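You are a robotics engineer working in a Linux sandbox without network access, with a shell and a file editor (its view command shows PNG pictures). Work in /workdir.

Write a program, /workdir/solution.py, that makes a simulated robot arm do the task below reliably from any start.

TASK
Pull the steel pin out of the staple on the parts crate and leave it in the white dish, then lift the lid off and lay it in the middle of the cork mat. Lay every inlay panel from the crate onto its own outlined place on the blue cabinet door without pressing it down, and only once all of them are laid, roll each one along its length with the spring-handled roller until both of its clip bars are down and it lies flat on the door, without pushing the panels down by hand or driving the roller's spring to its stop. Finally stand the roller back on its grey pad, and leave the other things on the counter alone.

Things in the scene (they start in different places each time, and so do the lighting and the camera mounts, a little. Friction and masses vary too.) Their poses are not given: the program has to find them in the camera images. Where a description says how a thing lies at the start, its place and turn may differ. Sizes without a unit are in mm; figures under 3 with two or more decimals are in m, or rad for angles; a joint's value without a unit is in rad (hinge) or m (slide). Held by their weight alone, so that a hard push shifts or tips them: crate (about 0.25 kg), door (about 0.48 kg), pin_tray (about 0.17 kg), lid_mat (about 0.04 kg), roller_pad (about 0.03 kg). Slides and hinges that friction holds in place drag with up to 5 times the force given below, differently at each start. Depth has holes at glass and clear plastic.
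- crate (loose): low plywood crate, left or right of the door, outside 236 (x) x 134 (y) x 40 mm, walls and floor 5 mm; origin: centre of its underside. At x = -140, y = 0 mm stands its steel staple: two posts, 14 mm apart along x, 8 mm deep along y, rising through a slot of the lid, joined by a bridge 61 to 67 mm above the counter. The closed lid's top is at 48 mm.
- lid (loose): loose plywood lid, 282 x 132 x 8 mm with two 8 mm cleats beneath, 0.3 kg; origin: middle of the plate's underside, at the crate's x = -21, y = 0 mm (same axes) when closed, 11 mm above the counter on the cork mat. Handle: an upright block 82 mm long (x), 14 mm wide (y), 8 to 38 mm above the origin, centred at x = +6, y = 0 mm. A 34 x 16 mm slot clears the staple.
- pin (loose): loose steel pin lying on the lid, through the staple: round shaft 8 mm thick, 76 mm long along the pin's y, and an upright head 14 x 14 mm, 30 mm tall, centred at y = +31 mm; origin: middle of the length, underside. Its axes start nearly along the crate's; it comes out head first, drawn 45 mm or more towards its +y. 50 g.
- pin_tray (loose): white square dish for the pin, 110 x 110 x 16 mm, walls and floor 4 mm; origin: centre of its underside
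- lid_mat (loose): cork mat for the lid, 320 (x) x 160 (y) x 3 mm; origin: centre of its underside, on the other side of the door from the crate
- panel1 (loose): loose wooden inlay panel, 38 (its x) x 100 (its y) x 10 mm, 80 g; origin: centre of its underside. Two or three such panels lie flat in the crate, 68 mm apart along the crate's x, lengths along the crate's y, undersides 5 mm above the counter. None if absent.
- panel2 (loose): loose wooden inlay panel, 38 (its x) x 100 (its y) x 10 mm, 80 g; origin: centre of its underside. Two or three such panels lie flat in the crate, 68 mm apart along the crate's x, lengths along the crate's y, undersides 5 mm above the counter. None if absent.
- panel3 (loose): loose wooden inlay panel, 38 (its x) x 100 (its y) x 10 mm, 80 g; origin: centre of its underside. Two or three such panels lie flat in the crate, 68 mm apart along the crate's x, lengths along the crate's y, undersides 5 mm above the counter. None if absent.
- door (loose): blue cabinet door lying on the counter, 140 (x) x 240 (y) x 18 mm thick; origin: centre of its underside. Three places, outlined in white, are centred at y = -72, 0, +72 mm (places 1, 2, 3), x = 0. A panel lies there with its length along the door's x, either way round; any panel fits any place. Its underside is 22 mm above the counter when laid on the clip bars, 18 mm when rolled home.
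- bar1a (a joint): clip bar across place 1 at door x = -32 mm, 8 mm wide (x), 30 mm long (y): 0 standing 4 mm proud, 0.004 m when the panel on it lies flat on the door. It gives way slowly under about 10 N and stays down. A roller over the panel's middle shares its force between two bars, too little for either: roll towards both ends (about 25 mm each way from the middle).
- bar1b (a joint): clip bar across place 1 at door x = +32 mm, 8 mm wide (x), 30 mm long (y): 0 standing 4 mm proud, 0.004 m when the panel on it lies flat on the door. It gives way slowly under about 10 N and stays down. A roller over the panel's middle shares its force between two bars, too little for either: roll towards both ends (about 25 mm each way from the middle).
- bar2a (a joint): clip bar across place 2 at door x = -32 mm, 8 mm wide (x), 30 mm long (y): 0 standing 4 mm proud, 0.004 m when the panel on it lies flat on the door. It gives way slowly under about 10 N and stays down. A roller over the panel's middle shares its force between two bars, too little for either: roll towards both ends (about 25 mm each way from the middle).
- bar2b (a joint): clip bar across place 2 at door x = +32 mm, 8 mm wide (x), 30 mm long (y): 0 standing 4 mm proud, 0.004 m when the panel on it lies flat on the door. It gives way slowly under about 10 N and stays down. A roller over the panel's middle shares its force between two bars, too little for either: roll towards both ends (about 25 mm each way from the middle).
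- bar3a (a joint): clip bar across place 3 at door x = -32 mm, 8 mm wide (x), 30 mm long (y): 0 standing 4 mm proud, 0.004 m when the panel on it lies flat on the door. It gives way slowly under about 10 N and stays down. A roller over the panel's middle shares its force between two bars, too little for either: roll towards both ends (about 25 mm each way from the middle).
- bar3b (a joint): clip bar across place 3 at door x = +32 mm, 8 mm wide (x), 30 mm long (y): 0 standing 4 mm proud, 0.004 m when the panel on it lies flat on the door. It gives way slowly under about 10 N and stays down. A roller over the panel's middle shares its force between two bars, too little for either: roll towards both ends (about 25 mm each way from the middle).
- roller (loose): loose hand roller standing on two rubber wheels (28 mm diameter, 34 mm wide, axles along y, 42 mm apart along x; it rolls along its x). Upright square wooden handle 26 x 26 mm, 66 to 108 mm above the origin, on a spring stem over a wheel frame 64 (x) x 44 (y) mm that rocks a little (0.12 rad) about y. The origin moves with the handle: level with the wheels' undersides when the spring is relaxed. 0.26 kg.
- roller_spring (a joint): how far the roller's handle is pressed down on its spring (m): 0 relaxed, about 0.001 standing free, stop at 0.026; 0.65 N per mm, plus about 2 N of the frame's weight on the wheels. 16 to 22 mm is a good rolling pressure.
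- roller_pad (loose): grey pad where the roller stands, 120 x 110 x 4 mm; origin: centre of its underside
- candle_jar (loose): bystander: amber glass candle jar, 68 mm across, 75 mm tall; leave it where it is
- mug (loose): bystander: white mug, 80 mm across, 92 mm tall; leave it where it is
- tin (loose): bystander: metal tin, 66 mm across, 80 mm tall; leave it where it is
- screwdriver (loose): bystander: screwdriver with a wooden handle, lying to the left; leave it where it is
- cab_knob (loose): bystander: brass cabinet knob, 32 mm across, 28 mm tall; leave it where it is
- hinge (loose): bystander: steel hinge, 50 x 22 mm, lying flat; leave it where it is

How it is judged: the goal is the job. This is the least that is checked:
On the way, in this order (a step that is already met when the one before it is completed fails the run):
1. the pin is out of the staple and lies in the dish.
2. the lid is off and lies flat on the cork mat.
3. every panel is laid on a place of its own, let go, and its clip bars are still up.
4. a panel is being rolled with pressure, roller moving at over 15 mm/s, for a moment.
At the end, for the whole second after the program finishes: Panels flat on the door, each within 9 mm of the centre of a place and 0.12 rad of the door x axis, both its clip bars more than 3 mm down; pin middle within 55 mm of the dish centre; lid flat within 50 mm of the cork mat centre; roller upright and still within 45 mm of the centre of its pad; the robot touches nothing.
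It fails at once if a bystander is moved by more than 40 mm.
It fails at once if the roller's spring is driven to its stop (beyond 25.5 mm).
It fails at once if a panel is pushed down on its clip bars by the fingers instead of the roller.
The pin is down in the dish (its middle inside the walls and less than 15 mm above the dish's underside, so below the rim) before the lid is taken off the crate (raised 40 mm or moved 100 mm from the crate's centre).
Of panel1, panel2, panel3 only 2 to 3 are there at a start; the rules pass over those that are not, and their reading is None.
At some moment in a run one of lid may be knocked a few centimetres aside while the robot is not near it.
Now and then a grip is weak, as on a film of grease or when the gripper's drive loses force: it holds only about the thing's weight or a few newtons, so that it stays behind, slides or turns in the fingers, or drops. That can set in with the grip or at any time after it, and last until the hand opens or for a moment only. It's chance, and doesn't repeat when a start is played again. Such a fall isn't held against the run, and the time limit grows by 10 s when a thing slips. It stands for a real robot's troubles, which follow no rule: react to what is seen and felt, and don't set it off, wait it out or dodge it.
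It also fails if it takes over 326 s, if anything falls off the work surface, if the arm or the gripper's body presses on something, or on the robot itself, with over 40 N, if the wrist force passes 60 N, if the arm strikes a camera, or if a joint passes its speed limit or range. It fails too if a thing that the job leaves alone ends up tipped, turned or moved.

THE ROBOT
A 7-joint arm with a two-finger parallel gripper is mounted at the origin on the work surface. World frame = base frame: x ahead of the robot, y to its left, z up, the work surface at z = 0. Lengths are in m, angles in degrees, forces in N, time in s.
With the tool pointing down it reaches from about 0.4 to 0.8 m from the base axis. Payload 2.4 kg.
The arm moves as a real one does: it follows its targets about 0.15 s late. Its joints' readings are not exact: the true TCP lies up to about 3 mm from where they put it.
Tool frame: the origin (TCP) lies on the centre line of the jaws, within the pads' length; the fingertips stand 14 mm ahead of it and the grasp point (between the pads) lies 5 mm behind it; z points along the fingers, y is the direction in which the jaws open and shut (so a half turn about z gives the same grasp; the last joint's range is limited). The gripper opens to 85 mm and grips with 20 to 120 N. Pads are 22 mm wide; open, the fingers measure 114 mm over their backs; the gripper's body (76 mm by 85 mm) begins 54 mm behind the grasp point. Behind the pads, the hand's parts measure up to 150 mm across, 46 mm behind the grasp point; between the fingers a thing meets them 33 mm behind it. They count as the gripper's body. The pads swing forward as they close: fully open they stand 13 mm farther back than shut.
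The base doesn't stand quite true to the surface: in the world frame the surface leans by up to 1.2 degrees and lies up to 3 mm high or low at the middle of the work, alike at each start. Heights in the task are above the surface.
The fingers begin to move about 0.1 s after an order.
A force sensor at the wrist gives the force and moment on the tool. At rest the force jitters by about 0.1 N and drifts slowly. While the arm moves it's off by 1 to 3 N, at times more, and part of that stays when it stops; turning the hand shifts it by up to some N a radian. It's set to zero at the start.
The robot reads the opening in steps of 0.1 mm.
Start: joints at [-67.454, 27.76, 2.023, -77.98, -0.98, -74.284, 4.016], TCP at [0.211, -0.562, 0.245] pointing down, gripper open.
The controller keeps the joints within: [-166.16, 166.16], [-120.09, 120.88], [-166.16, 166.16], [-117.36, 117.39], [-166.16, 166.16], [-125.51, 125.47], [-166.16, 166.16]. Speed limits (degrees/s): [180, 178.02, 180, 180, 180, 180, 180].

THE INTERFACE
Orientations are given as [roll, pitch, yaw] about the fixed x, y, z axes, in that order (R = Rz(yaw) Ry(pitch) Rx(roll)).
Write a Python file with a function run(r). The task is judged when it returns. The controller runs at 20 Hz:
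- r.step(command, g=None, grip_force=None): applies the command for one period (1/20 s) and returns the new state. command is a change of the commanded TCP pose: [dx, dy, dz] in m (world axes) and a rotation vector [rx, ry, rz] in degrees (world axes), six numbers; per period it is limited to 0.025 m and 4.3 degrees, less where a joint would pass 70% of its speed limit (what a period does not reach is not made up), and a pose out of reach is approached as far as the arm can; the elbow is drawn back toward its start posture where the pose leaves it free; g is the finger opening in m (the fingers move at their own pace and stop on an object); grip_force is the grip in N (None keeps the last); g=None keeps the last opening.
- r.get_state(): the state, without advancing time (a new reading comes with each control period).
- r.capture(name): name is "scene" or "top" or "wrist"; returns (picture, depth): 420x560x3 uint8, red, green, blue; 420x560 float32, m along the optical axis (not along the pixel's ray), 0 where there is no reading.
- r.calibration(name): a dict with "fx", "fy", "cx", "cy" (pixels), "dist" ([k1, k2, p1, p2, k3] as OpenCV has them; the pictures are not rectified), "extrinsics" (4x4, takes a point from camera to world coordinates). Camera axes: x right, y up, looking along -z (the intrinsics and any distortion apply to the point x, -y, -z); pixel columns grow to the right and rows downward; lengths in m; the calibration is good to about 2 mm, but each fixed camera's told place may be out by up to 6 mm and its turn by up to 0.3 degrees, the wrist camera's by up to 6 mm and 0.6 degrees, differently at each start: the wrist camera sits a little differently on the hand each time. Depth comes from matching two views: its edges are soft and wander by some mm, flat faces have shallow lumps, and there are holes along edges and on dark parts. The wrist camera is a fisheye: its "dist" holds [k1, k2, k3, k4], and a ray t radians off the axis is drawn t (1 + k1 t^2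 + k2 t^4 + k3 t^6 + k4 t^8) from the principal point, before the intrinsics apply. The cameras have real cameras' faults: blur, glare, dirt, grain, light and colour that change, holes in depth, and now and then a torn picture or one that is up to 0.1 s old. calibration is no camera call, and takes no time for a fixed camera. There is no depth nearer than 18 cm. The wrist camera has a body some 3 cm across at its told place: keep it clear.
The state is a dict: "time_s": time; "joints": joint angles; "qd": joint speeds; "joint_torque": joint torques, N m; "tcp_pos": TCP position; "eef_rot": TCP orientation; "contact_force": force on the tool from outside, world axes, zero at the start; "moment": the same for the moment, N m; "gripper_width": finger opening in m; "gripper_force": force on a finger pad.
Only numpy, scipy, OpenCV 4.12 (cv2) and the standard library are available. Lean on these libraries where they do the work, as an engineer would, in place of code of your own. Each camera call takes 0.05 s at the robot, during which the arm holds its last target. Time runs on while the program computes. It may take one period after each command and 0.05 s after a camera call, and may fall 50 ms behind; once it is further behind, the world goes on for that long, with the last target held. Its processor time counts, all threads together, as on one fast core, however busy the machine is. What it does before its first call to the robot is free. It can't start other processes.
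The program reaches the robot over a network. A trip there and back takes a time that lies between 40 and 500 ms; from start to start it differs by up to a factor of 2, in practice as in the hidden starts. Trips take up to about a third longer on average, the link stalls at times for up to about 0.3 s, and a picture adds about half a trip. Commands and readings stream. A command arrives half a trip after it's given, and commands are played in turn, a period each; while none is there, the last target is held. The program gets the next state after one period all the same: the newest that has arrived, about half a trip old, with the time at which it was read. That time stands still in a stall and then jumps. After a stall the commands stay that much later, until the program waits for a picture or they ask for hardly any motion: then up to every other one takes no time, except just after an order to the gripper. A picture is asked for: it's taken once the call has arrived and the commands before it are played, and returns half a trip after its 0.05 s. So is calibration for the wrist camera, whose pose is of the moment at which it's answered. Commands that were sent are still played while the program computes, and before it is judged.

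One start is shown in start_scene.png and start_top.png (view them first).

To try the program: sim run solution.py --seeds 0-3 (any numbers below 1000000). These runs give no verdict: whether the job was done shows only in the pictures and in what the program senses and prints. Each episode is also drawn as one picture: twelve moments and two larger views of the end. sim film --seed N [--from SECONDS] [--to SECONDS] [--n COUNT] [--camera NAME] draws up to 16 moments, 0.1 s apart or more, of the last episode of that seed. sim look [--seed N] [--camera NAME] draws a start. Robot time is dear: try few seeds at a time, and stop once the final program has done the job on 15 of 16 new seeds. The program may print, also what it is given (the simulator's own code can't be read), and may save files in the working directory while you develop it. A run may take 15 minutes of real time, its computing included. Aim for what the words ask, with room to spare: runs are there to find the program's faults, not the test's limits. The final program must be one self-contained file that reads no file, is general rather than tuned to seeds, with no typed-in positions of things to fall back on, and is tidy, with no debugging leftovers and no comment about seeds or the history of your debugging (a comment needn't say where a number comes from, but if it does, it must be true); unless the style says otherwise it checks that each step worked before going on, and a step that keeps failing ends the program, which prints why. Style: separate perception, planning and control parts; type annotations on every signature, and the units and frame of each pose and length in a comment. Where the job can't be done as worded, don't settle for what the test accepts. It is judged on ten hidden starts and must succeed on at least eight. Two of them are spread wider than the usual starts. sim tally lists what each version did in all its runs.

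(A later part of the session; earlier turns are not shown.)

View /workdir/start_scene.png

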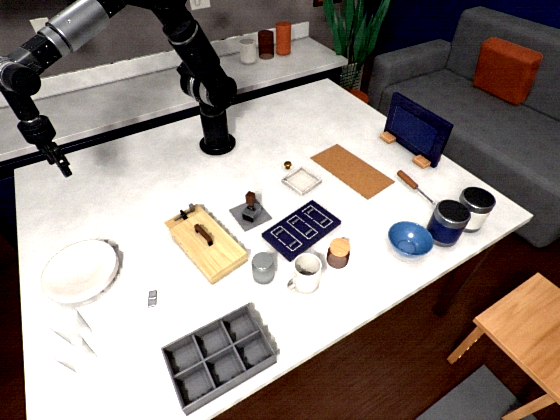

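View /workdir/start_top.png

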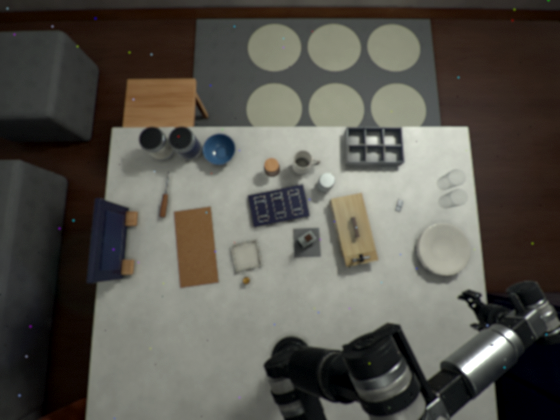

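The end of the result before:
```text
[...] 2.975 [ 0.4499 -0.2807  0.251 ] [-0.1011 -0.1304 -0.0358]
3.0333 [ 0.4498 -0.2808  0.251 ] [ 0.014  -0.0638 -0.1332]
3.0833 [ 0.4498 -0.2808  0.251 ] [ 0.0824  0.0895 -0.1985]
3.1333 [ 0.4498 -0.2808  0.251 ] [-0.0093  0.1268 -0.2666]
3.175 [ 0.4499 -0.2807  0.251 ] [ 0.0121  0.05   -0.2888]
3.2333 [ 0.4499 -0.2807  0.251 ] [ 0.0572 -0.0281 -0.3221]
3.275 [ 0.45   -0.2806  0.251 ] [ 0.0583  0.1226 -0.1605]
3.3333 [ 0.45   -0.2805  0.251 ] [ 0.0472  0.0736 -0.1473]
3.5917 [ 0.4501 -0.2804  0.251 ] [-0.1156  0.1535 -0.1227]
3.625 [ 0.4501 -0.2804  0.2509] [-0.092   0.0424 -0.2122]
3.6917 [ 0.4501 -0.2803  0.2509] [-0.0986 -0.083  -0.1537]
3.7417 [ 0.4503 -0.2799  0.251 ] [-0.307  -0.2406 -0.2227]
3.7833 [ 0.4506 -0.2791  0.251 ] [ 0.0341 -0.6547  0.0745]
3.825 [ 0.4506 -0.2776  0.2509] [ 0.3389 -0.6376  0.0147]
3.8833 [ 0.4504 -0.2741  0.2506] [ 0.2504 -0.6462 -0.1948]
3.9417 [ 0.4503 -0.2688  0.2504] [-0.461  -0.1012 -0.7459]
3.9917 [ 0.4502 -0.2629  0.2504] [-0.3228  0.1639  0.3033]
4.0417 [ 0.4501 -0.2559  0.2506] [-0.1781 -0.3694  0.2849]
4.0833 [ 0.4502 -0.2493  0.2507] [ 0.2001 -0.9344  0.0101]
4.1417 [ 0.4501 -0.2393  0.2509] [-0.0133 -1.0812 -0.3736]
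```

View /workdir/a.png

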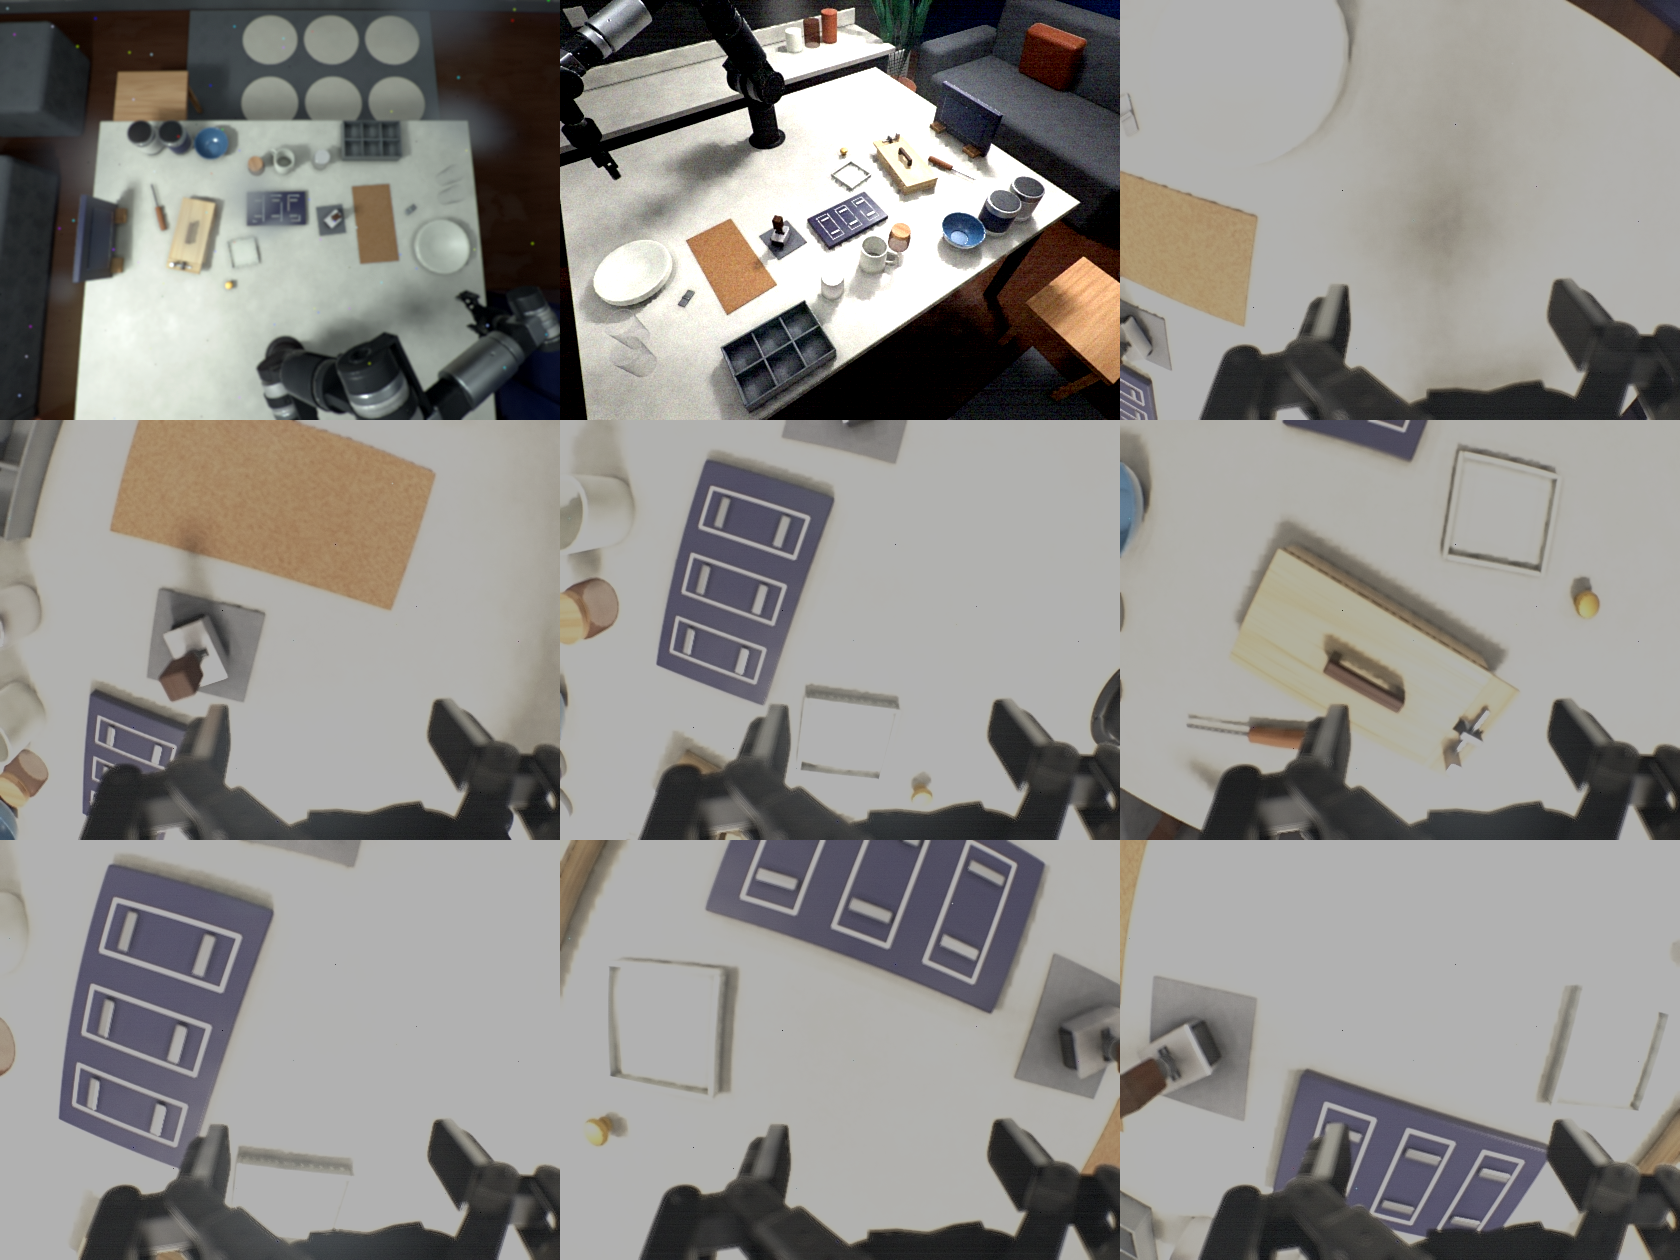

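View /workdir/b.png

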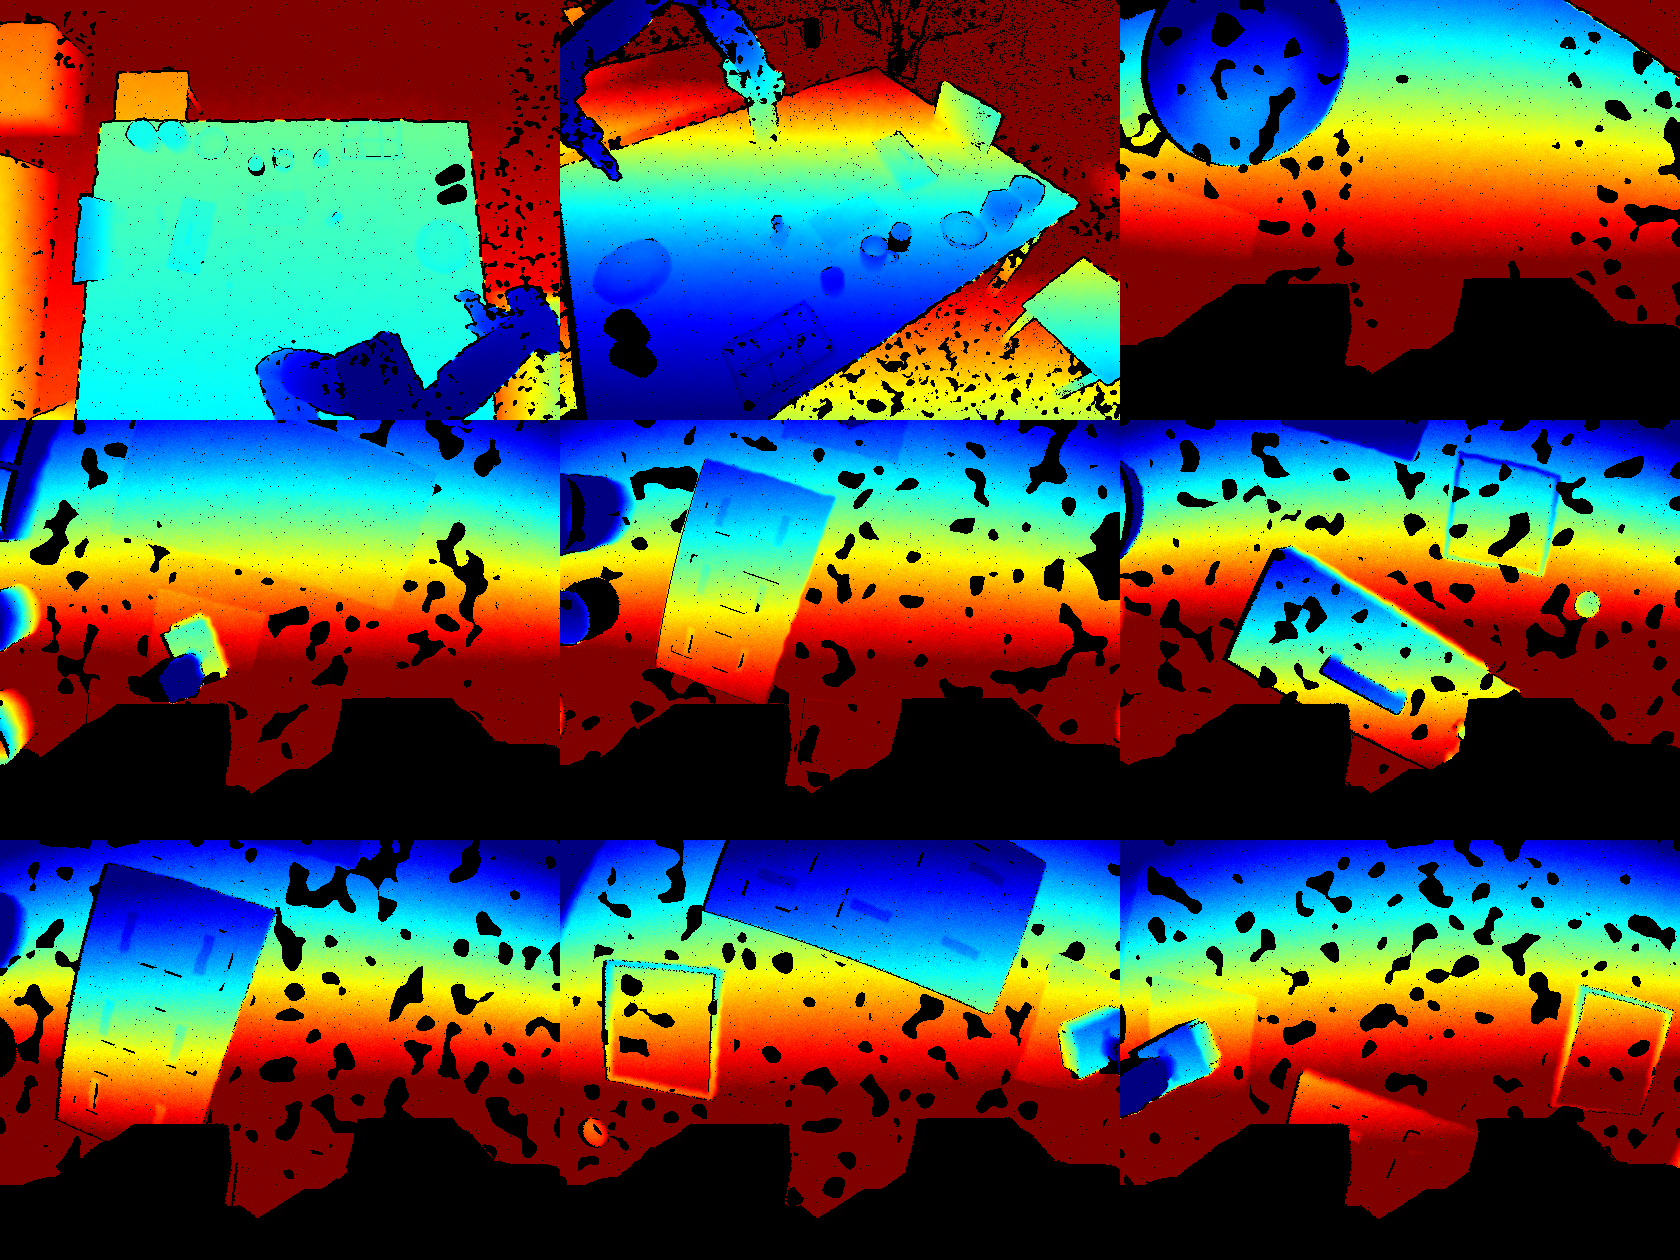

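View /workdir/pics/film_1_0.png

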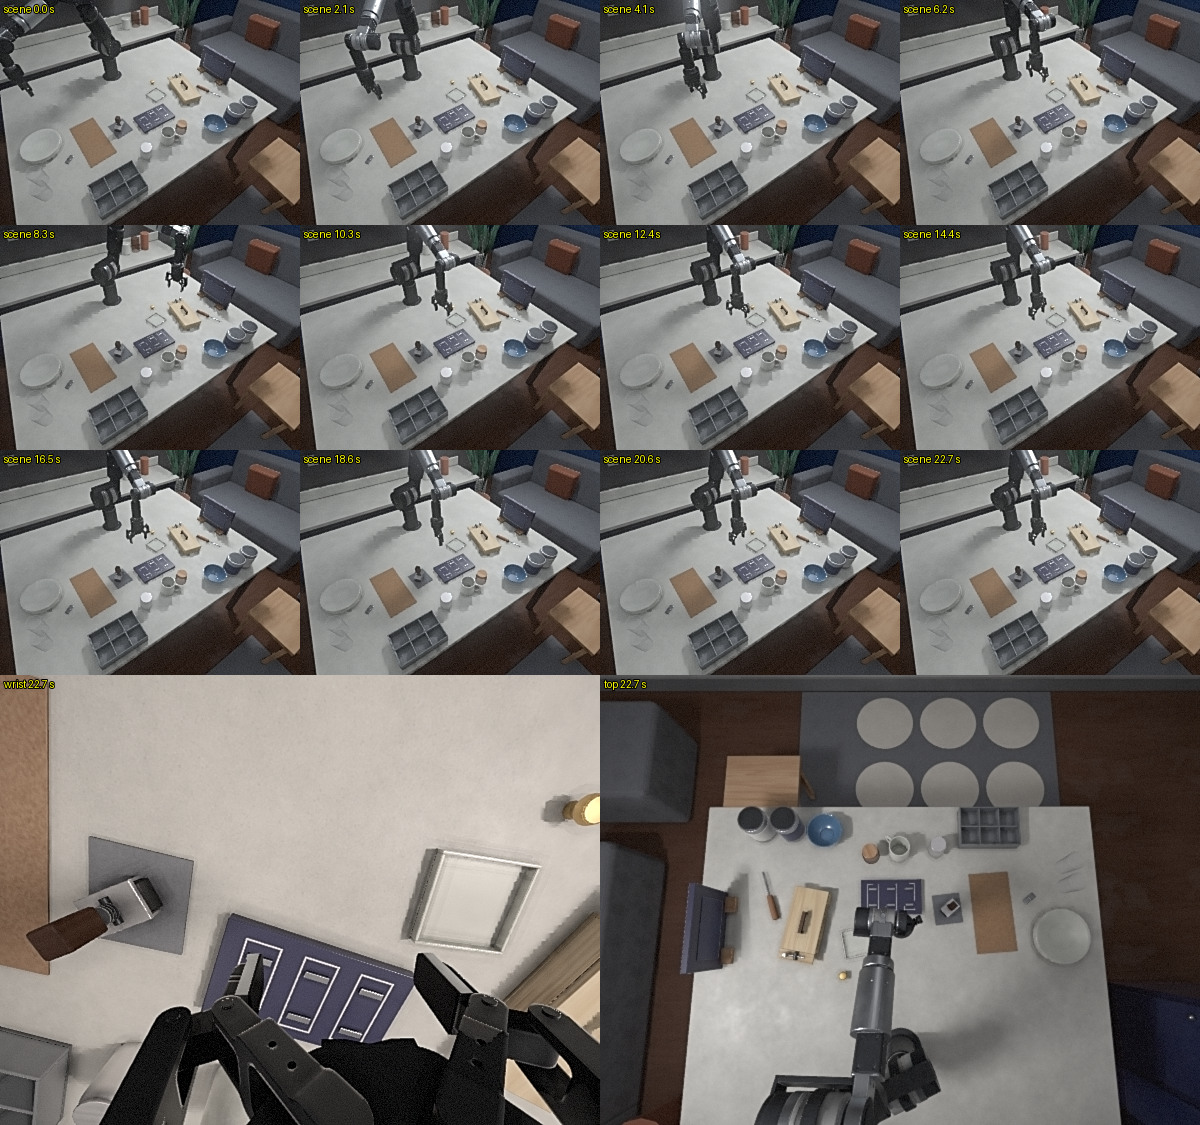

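```bash
cd /workdir; cat > lib.py <<'E'
import pickle,cv2,numpy as np
from scipy.spatial.transform import Rotation as Rot
np.set_printoptions(precision=4,suppress=True,linewidth=150)
def cloud(o):
    c=o['c'];K=np.array([[c['fx'],0,c['cx']],[0,c['fy'],c['cy']],[0,0,1.]])
    uv=np.stack(np.meshgrid(np.arange(560.),np.arange(420.)),-1).reshape(-1,1,2)
    n=(cv2.fisheye.undistortPoints(uv,K,c['dist']) if o['name']=='wrist' else cv2.undistortPoints(uv,K,c['dist'])).reshape(420,560,2)
    d=o['d'];p=np.stack([n[...,0]*d,-n[...,1]*d,-d],-1);E=c['extrinsics']
    return p@E[:3,:3].T+E[:3,3]
def plane(P):
    m=np.abs(P[:,2])<0.025
    for t in(0.008,0.004,0.002,0.002):
        A=np.c_[P[:,:2]-[.55,0],np.ones(len(P))];k=np.linalg.lstsq(A[m],P[m,2],rcond=None)[0];e=P[:,2]-A@k;m=np.abs(e)<t
    return k,e[m].std()
E
cat > v.py <<'E'
from lib import *
out,log=pickle.load(open('data/probe.pkl','rb'))
ds=[]
for o in out:
    P=cloud(o);ok=(o['d']>0)
    k,s=plane(P[ok&(P[...,0]>0.2)&(P[...,0]<0.85)&(abs(P[...,1])<0.7)]);print(o['name'],o['tag'],np.degrees(k[:2]),k[2],s)
    h=P[...,2]-(P[...,0]-.55)*k[0]-P[...,1]*k[1]-k[2]
    v=cv2.applyColorMap(np.clip((h+0.005)/0.03*255,0,255).astype('uint8'),cv2.COLORMAP_TURBO);v[~ok]=0;ds.append(v)
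    m=ok&(abs(h-0.018)<0.003)&(abs(P[...,0]-0.6)<0.1)&(abs(P[...,1]-0.02)<0.15)
    n,l,st,_=cv2.connectedComponentsWithStats(m.astype('uint8'))
    if n>1:
        m=l==1+np.argmax(st[1:,4]);print('   ',cv2.minAreaRect((P[m][:,:2]*1000).astype('f')),np.median(h[m]))
g=lambda a:np.vstack([np.hstack(a[i:i+3]) for i in (0,3,6)])
cv2.imwrite('b.png',g(ds))
E
python3 v.py
```

View /workdir/b.png

```text
top start [-0.6955 -0.3407] -0.00025885719222775827 0.0011165086319205846
    ((582.9651489257812, 35.1749267578125), (140.39743041992188, 235.8495635986328), 2.2170679569244385) 0.01783865402036644
scene start [-0.9877 -0.1621] 0.007142155520293991 0.0011083828380234
    ((575.9349365234375, 35.843994140625), (242.3852996826172, 143.27406311035156), 89.46965789794922) 0.017541259834464924
wrist start [-0.12    0.2734] 0.012622913352287981 0.000974326636109653
wrist a [-0.2097 -0.4267] 0.0043543460860678545 0.0010827263297914353
    ((635.8289794921875, -65.30148315429688), (56.27426528930664, 28.815364837646484), 58.984283447265625) 0.01757656079769023
wrist b [-0.4119 -0.1366] 0.003560084068564743 0.0007971503837495543
    ((575.5723876953125, 37.858009338378906), (140.14529418945312, 239.657958984375), 0.5598269104957581) 0.01789941495086706
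wrist c [-0.3669 -0.2086] 0.0026357017949669784 0.0007949351774646257
    ((569.43408203125, 153.25538635253906), (143.56689453125, 41.785789489746094), 17.40096664428711) 0.01778216839011651
wrist d [-0.4113 -0.1646] 0.0032298321885834086 0.0007216601805155172
    ((574.7838134765625, 36.95323944091797), (139.9429931640625, 239.64926147460938), 0.7652944922447205) 0.01790645297787596
wrist e [-0.564   0.1354] 0.0037883419476660947 0.0009234737427332612
    ((573.4009399414062, 32.957862854003906), (137.5802001953125, 237.10675048828125), 0.5261741876602173) 0.01609267128130009
wrist f [-0.5174 -0.8953] 0.0032376510697323824 0.0007352707437789248
    ((572.4104614257812, 0.05170440673828125), (127.29010009765625, 166.79661560058594), 0.6030399203300476) 0.01770950928099925
```

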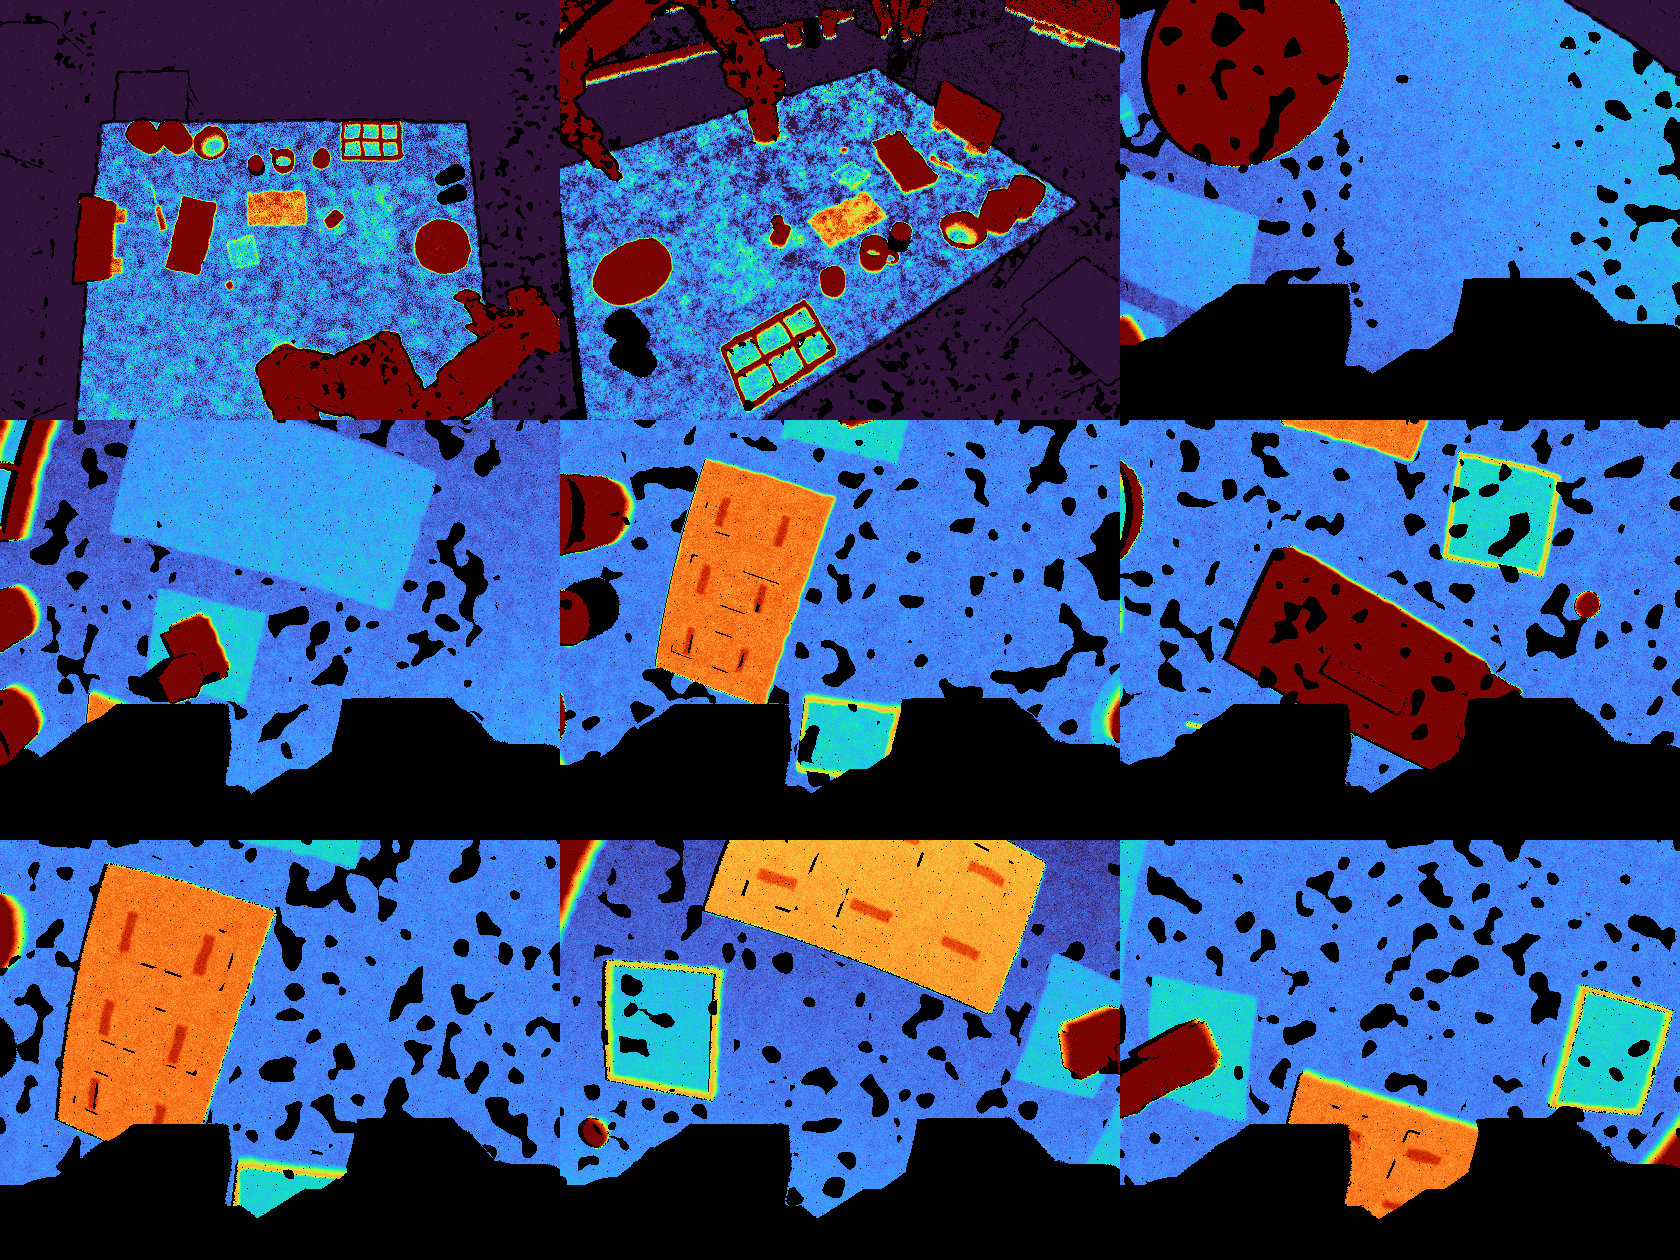

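```bash
cd /workdir; cat > grab.py <<'E'
import numpy as np, pickle
def run(r):
    out=[]
    for n in('top','top','scene','scene'):
        t0=r.get_state()['time_s']
        im,d=r.capture(n); c=r.calibration(n); s=r.get_state()
        out.append(dict(name=n,im=im,d=d,c=c,s=s))
    c=r.calibration('wrist')
    key='%06d'%(int(out[0]['im'].sum())%1000000)
    print(key,s['time_s']/4,c['extrinsics'][:3,3],c['fx'],c['cx'],c['dist'],out[0]['c']['extrinsics'][:3,3])
    pickle.dump(out,open(f'data/fix_{key}.pkl','wb'))
E
time sim run grab.py --seeds 0-23 | grep -v -e peaks -e drawn -e printed
```

```text
seed 0: ran (1.9 s)
    939099 0.125 [ 0.25710419 -0.62667657  0.37307544] 366.8875 279.5 [-0.012  0.     0.     0.   ] [0.41458343 0.01390256 1.19114947]
seed 1: ran (2.04 s, 0.11 s of it while the program computed)
    500057 0.1625 [ 0.25710204 -0.62667707  0.37307487] 366.8875 279.5 [-0.012  0.     0.     0.   ] [0.39646814 0.0243048  1.21302511]
seed 2: ran (1.94 s)
    837972 0.141675 [ 0.2571012  -0.62667919  0.37307389] 366.8875 279.5 [-0.012  0.     0.     0.   ] [0.40782152 0.04082527 1.21964677]
seed 3: ran (1.97 s, 0.14 s of it while the program computed)
    126097 0.145825 [ 0.25710324 -0.62667687  0.37307513] 366.8875 279.5 [-0.012  0.     0.     0.   ] [0.42188544 0.02481732 1.21826349]
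seed 4: ran (1.82 s)
    174578 0.110425 [ 0.25710174 -0.62667675  0.37307494] 366.8875 279.5 [-0.012  0.     0.     0.   ] [0.39903033 0.01198493 1.21414634]
seed 5: ran (2.0 s)
    579163 0.154175 [ 0.25710227 -0.62667886  0.37307421] 366.8875 279.5 [-0.012  0.     0.     0.   ] [0.40810488 0.03547874 1.2025556 ]
seed 6: ran (1.85 s)
    744895 0.122925 [ 0.25710234 -0.62667687  0.3730751 ] 366.8875 279.5 [-0.012  0.     0.     0.   ] [0.43500808 0.00954262 1.20472637]
seed 7: ran (1.83 s)
    540516 0.1125 [ 0.25709989 -0.62667633  0.37307487] 366.8875 279.5 [-0.012  0.     0.     0.   ] [0.3953427  0.01533252 1.19585793]
seed 8: ran (1.92 s)
    185612 0.135425 [ 0.25710076 -0.62667874  0.37307399] 366.8875 279.5 [-0.012  0.     0.     0.   ] [0.42773489 0.03273275 1.20894066]
seed 9: ran (1.82 s)
    389004 0.108325 [ 0.25710225 -0.62668034  0.3730735 ] 366.8875 279.5 [-0.012  0.     0.     0.   ] [0.40777386 0.02395489 1.2169225 ]
seed 10: ran (1.86 s)
    018945 0.120825 [ 0.25710325 -0.62667761  0.37307496] 366.8875 279.5 [-0.012  0.     0.     0.   ] [0.43434191 0.01682844 1.22108067]
seed 11: ran (1.95 s)
    753091 0.141675 [ 0.2570993  -0.62667877  0.37307369] 366.8875 279.5 [-0.012  0.     0.     0.   ] [0.40444536 0.01654805 1.22287884]
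seed 12: ran (1.82 s)
    510167 0.110425 [ 0.25710388 -0.62667751  0.37307503] 366.8875 279.5 [-0.012  0.     0.     0.   ] [0.41572732 0.03300844 1.20436756]
seed 13: ran (1.87 s)
    138258 0.120825 [ 0.25710141 -0.62668059  0.37307326] 366.8875 279.5 [-0.012  0.     0.     0.   ] [0.43248315 0.021467   1.21821475]
seed 14: ran (1.82 s)
    422925 0.1125 [ 0.25710385 -0.62667844  0.37307463] 366.8875 279.5 [-0.012  0.     0.     0.   ] [0.42846846 0.02417515 1.20944093]
seed 15: ran (1.82 s)
    599969 0.1125 [ 0.25710255 -0.62667512  0.37307578] 366.8875 279.5 [-0.012  0.     0.     0.   ] [0.40483434 0.02860008 1.21752555]
seed 16: ran (1.87 s)
    181238 0.122925 [ 0.25710113 -0.62667786  0.37307438] 366.8875 279.5 [-0.012  0.     0.     0.   ] [0.40686473 0.00316602 1.21399744]
seed 17: ran (1.84 s)
    525461 0.116675 [ 0.25710131 -0.62667933  0.37307379] 366.8875 279.5 [-0.012  0.     0.     0.   ] [0.4352306  0.03628659 1.20193624]
seed 18: ran (1.83 s)
    897549 0.114575 [ 0.25710261 -0.62667873  0.37307438] 366.8875 279.5 [-0.012  0.     0.     0.   ] [0.41785223 0.00723145 1.21372966]
seed 19: ran (2.06 s)
    072651 0.164575 [ 0.25710393 -0.62668072  0.3730737 ] 366.8875 279.5 [-0.012  0.     0.     0.   ] [0.4303657  0.01655873 1.21256478]
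seed 20: ran (1.9 s)
    160650 0.13125 [ 0.25710224 -0.62667591  0.3730754 ] 366.8875 279.5 [-0.012  0.     0.     0.   ] [0.42979879 0.04149405 1.21803464]
seed 21: ran (1.9 s)
    180451 0.129175 [ 0.25710029 -0.62667921  0.37307355] 366.8875 279.5 [-0.012  0.     0.     0.   ] [0.4290548  0.04068693 1.20170167]
seed 22: ran (1.88 s)
    578342 0.129175 [ 0.25710159 -0.62667942  0.37307372] 366.8875 279.5 [-0.012  0.     0.     0.   ] [0.40155946 0.012198   1.18966566]
seed 23: ran (1.81 s)
    071281 0.108325 [ 0.25710075 -0.62667726  0.37307456] 366.8875 279.5 [-0.012  0.     0.     0.   ] [0.41982539 0.02771208 1.22411089]
24 run

real	1m24.226s
user	0m0.050s
sys	0m0.042s
```

```bash
cd /workdir; cat > v.py <<'E'
from lib import *
import glob,os
fs=sorted(glob.glob('data/fix_*'),key=os.path.getmtime)
tiles=[];tiles2=[]
for f in fs:
    out=pickle.load(open(f,'rb'));H=[]
    for o in out:
        P=cloud(o);ok=o['d']>0
        k,s=plane(P[ok&(P[...,0]>0.2)&(P[...,0]<0.85)&(abs(P[...,1])<0.7)])
        h=(P[...,2]-(P[...,0]-.55)*k[0]-P[...,1]*k[1]-k[2]).astype('f');h[~ok]=np.nan
        X,Y=np.meshgrid(np.arange(.9,.25,-.003),np.arange(.62,-.62,-.003),indexing='ij')
        G=np.stack([X,Y,(X-.55)*k[0]+Y*k[1]+k[2]],-1);c=o['c'];E=c['extrinsics'];q=(G-E[:3,3])@E[:3,:3]*[1,-1,-1]
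        K=np.array([[c['fx'],0,c['cx']],[0,c['fy'],c['cy']],[0,0,1.]])
        uv=cv2.projectPoints(q.reshape(-1,3),np.zeros(3),np.zeros(3),K,c['dist'])[0].reshape(*X.shape,2).astype('f')
        H.append(cv2.remap(h,uv,None,cv2.INTER_NEAREST))
        if len(H)==1: tiles.append(cv2.remap(o['im'],uv,None,cv2.INTER_LINEAR)[...,::-1]);print(np.degrees(k[:2]),k[2],end=' ')
    print(np.nanmedian(abs(H[0]-H[1])),np.nanmedian(abs(H[0])),np.nanmedian(abs(H[2]-H[3])),np.nanmedian(abs(H[2])))
    h=np.nanmean(H,0);tiles2.append(cv2.applyColorMap(np.clip(np.nan_to_num(h+0.004)/0.024*255,0,255).astype('uint8'),cv2.COLORMAP_TURBO))
g=lambda a:np.vstack([np.hstack(a[i:i+4]) for i in range(0,24,4)])
cv2.imwrite('a.png',g(tiles));cv2.imwrite('b.png',g(tiles2))
E
python3 v.py 2>/dev/null
```

View /workdir/a.png

View /workdir/b.png

```text
[-0.6977 -0.5703] 0.004461028703317504 0.0024954462 0.0027921463 0.0023595318 0.0031216769
[-0.5692 -0.385 ] 0.011724011247238837 0.0024800464 0.0027415082 0.0023329705 0.0030632284
[-0.6955 -0.3407] -0.00025885719222775827 0.0024312518 0.0027219213 0.0023536198 0.003036146
[-0.8198 -0.1469] -0.0020265208062833473 0.0024904297 0.0028065837 0.0022336054 0.0028702316
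[-0.6981 -0.2642] -0.007311288163819727 0.0025496588 0.0028925051 0.0022960247 0.0031374614
[-0.7463 -0.3273] -0.007987728024255942 0.0024853568 0.0027352113 0.002310034 0.0028480007
[-0.4326 -0.4147] -0.0006401298474341997 0.0024476163 0.0027402092 0.0022396878 0.0030452376
[-0.631  -0.5318] 0.003152434033193875 0.0024399136 0.0027587027 0.002337752 0.003046315
[-0.7308 -0.5043] -0.00028360502246914447 0.0024725555 0.002743631 0.0022531077 0.0030248691
[-0.6143 -0.3922] 0.0019888432816413406 0.002500142 0.0027577751 0.0022886675 0.00305381
[-0.7395 -0.1832] -0.002230447494948207 0.0025143747 0.0028026605 0.0022846176 0.0030685666
[-0.8999 -0.4594] 0.0002995217907052248 0.0025210462 0.0028798354 0.0022950582 0.0030106218
[-0.4957 -0.2126] -0.005601376797053193 0.0024755278 0.002823692 0.00234549 0.0030743661
[-0.3571 -0.2396] -0.0031675433600521804 0.0025100317 0.0028348702 0.0023171008 0.0031091901
[-0.7182 -0.4445] -1.0460562392054013e-05 0.002477295 0.0027865325 0.0022997167 0.0030612322
[-0.8237 -0.2853] -0.00380582176284704 0.0025085872 0.002834521 0.0022719707 0.0030444255
[-0.6614 -0.5882] -0.003152760686042127 0.00248537 0.002840439 0.0023237057 0.0030376273
[-0.8165 -0.2863] -0.003028864016237396 0.0024544862 0.002814292 0.0023362804 0.0034204905
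[-0.6836 -0.1658] -0.004351067249323123 0.0025018817 0.0028174925 0.0022474448 0.002985603
[-0.4911 -0.3182] -0.00713681675495587 0.0025160857 0.0027441804 0.0023114288 0.0030027835
[-0.7784 -0.6515] 0.0024546909314368927 0.002508174 0.0027662897 0.0023849418 0.0030245043
[-0.5339 -0.1863] 0.005405926610543369 0.0024271156 0.002698691 0.0023539346 0.0031882173
[-0.6196 -0.2965] 0.008449727271226996 0.002412159 0.0026730113 0.0023710697 0.0030668222
[-0.6205 -0.2964] 0.0019177817448741143 0.0025112831 0.0028520583 0.0022810306 0.002949096
```

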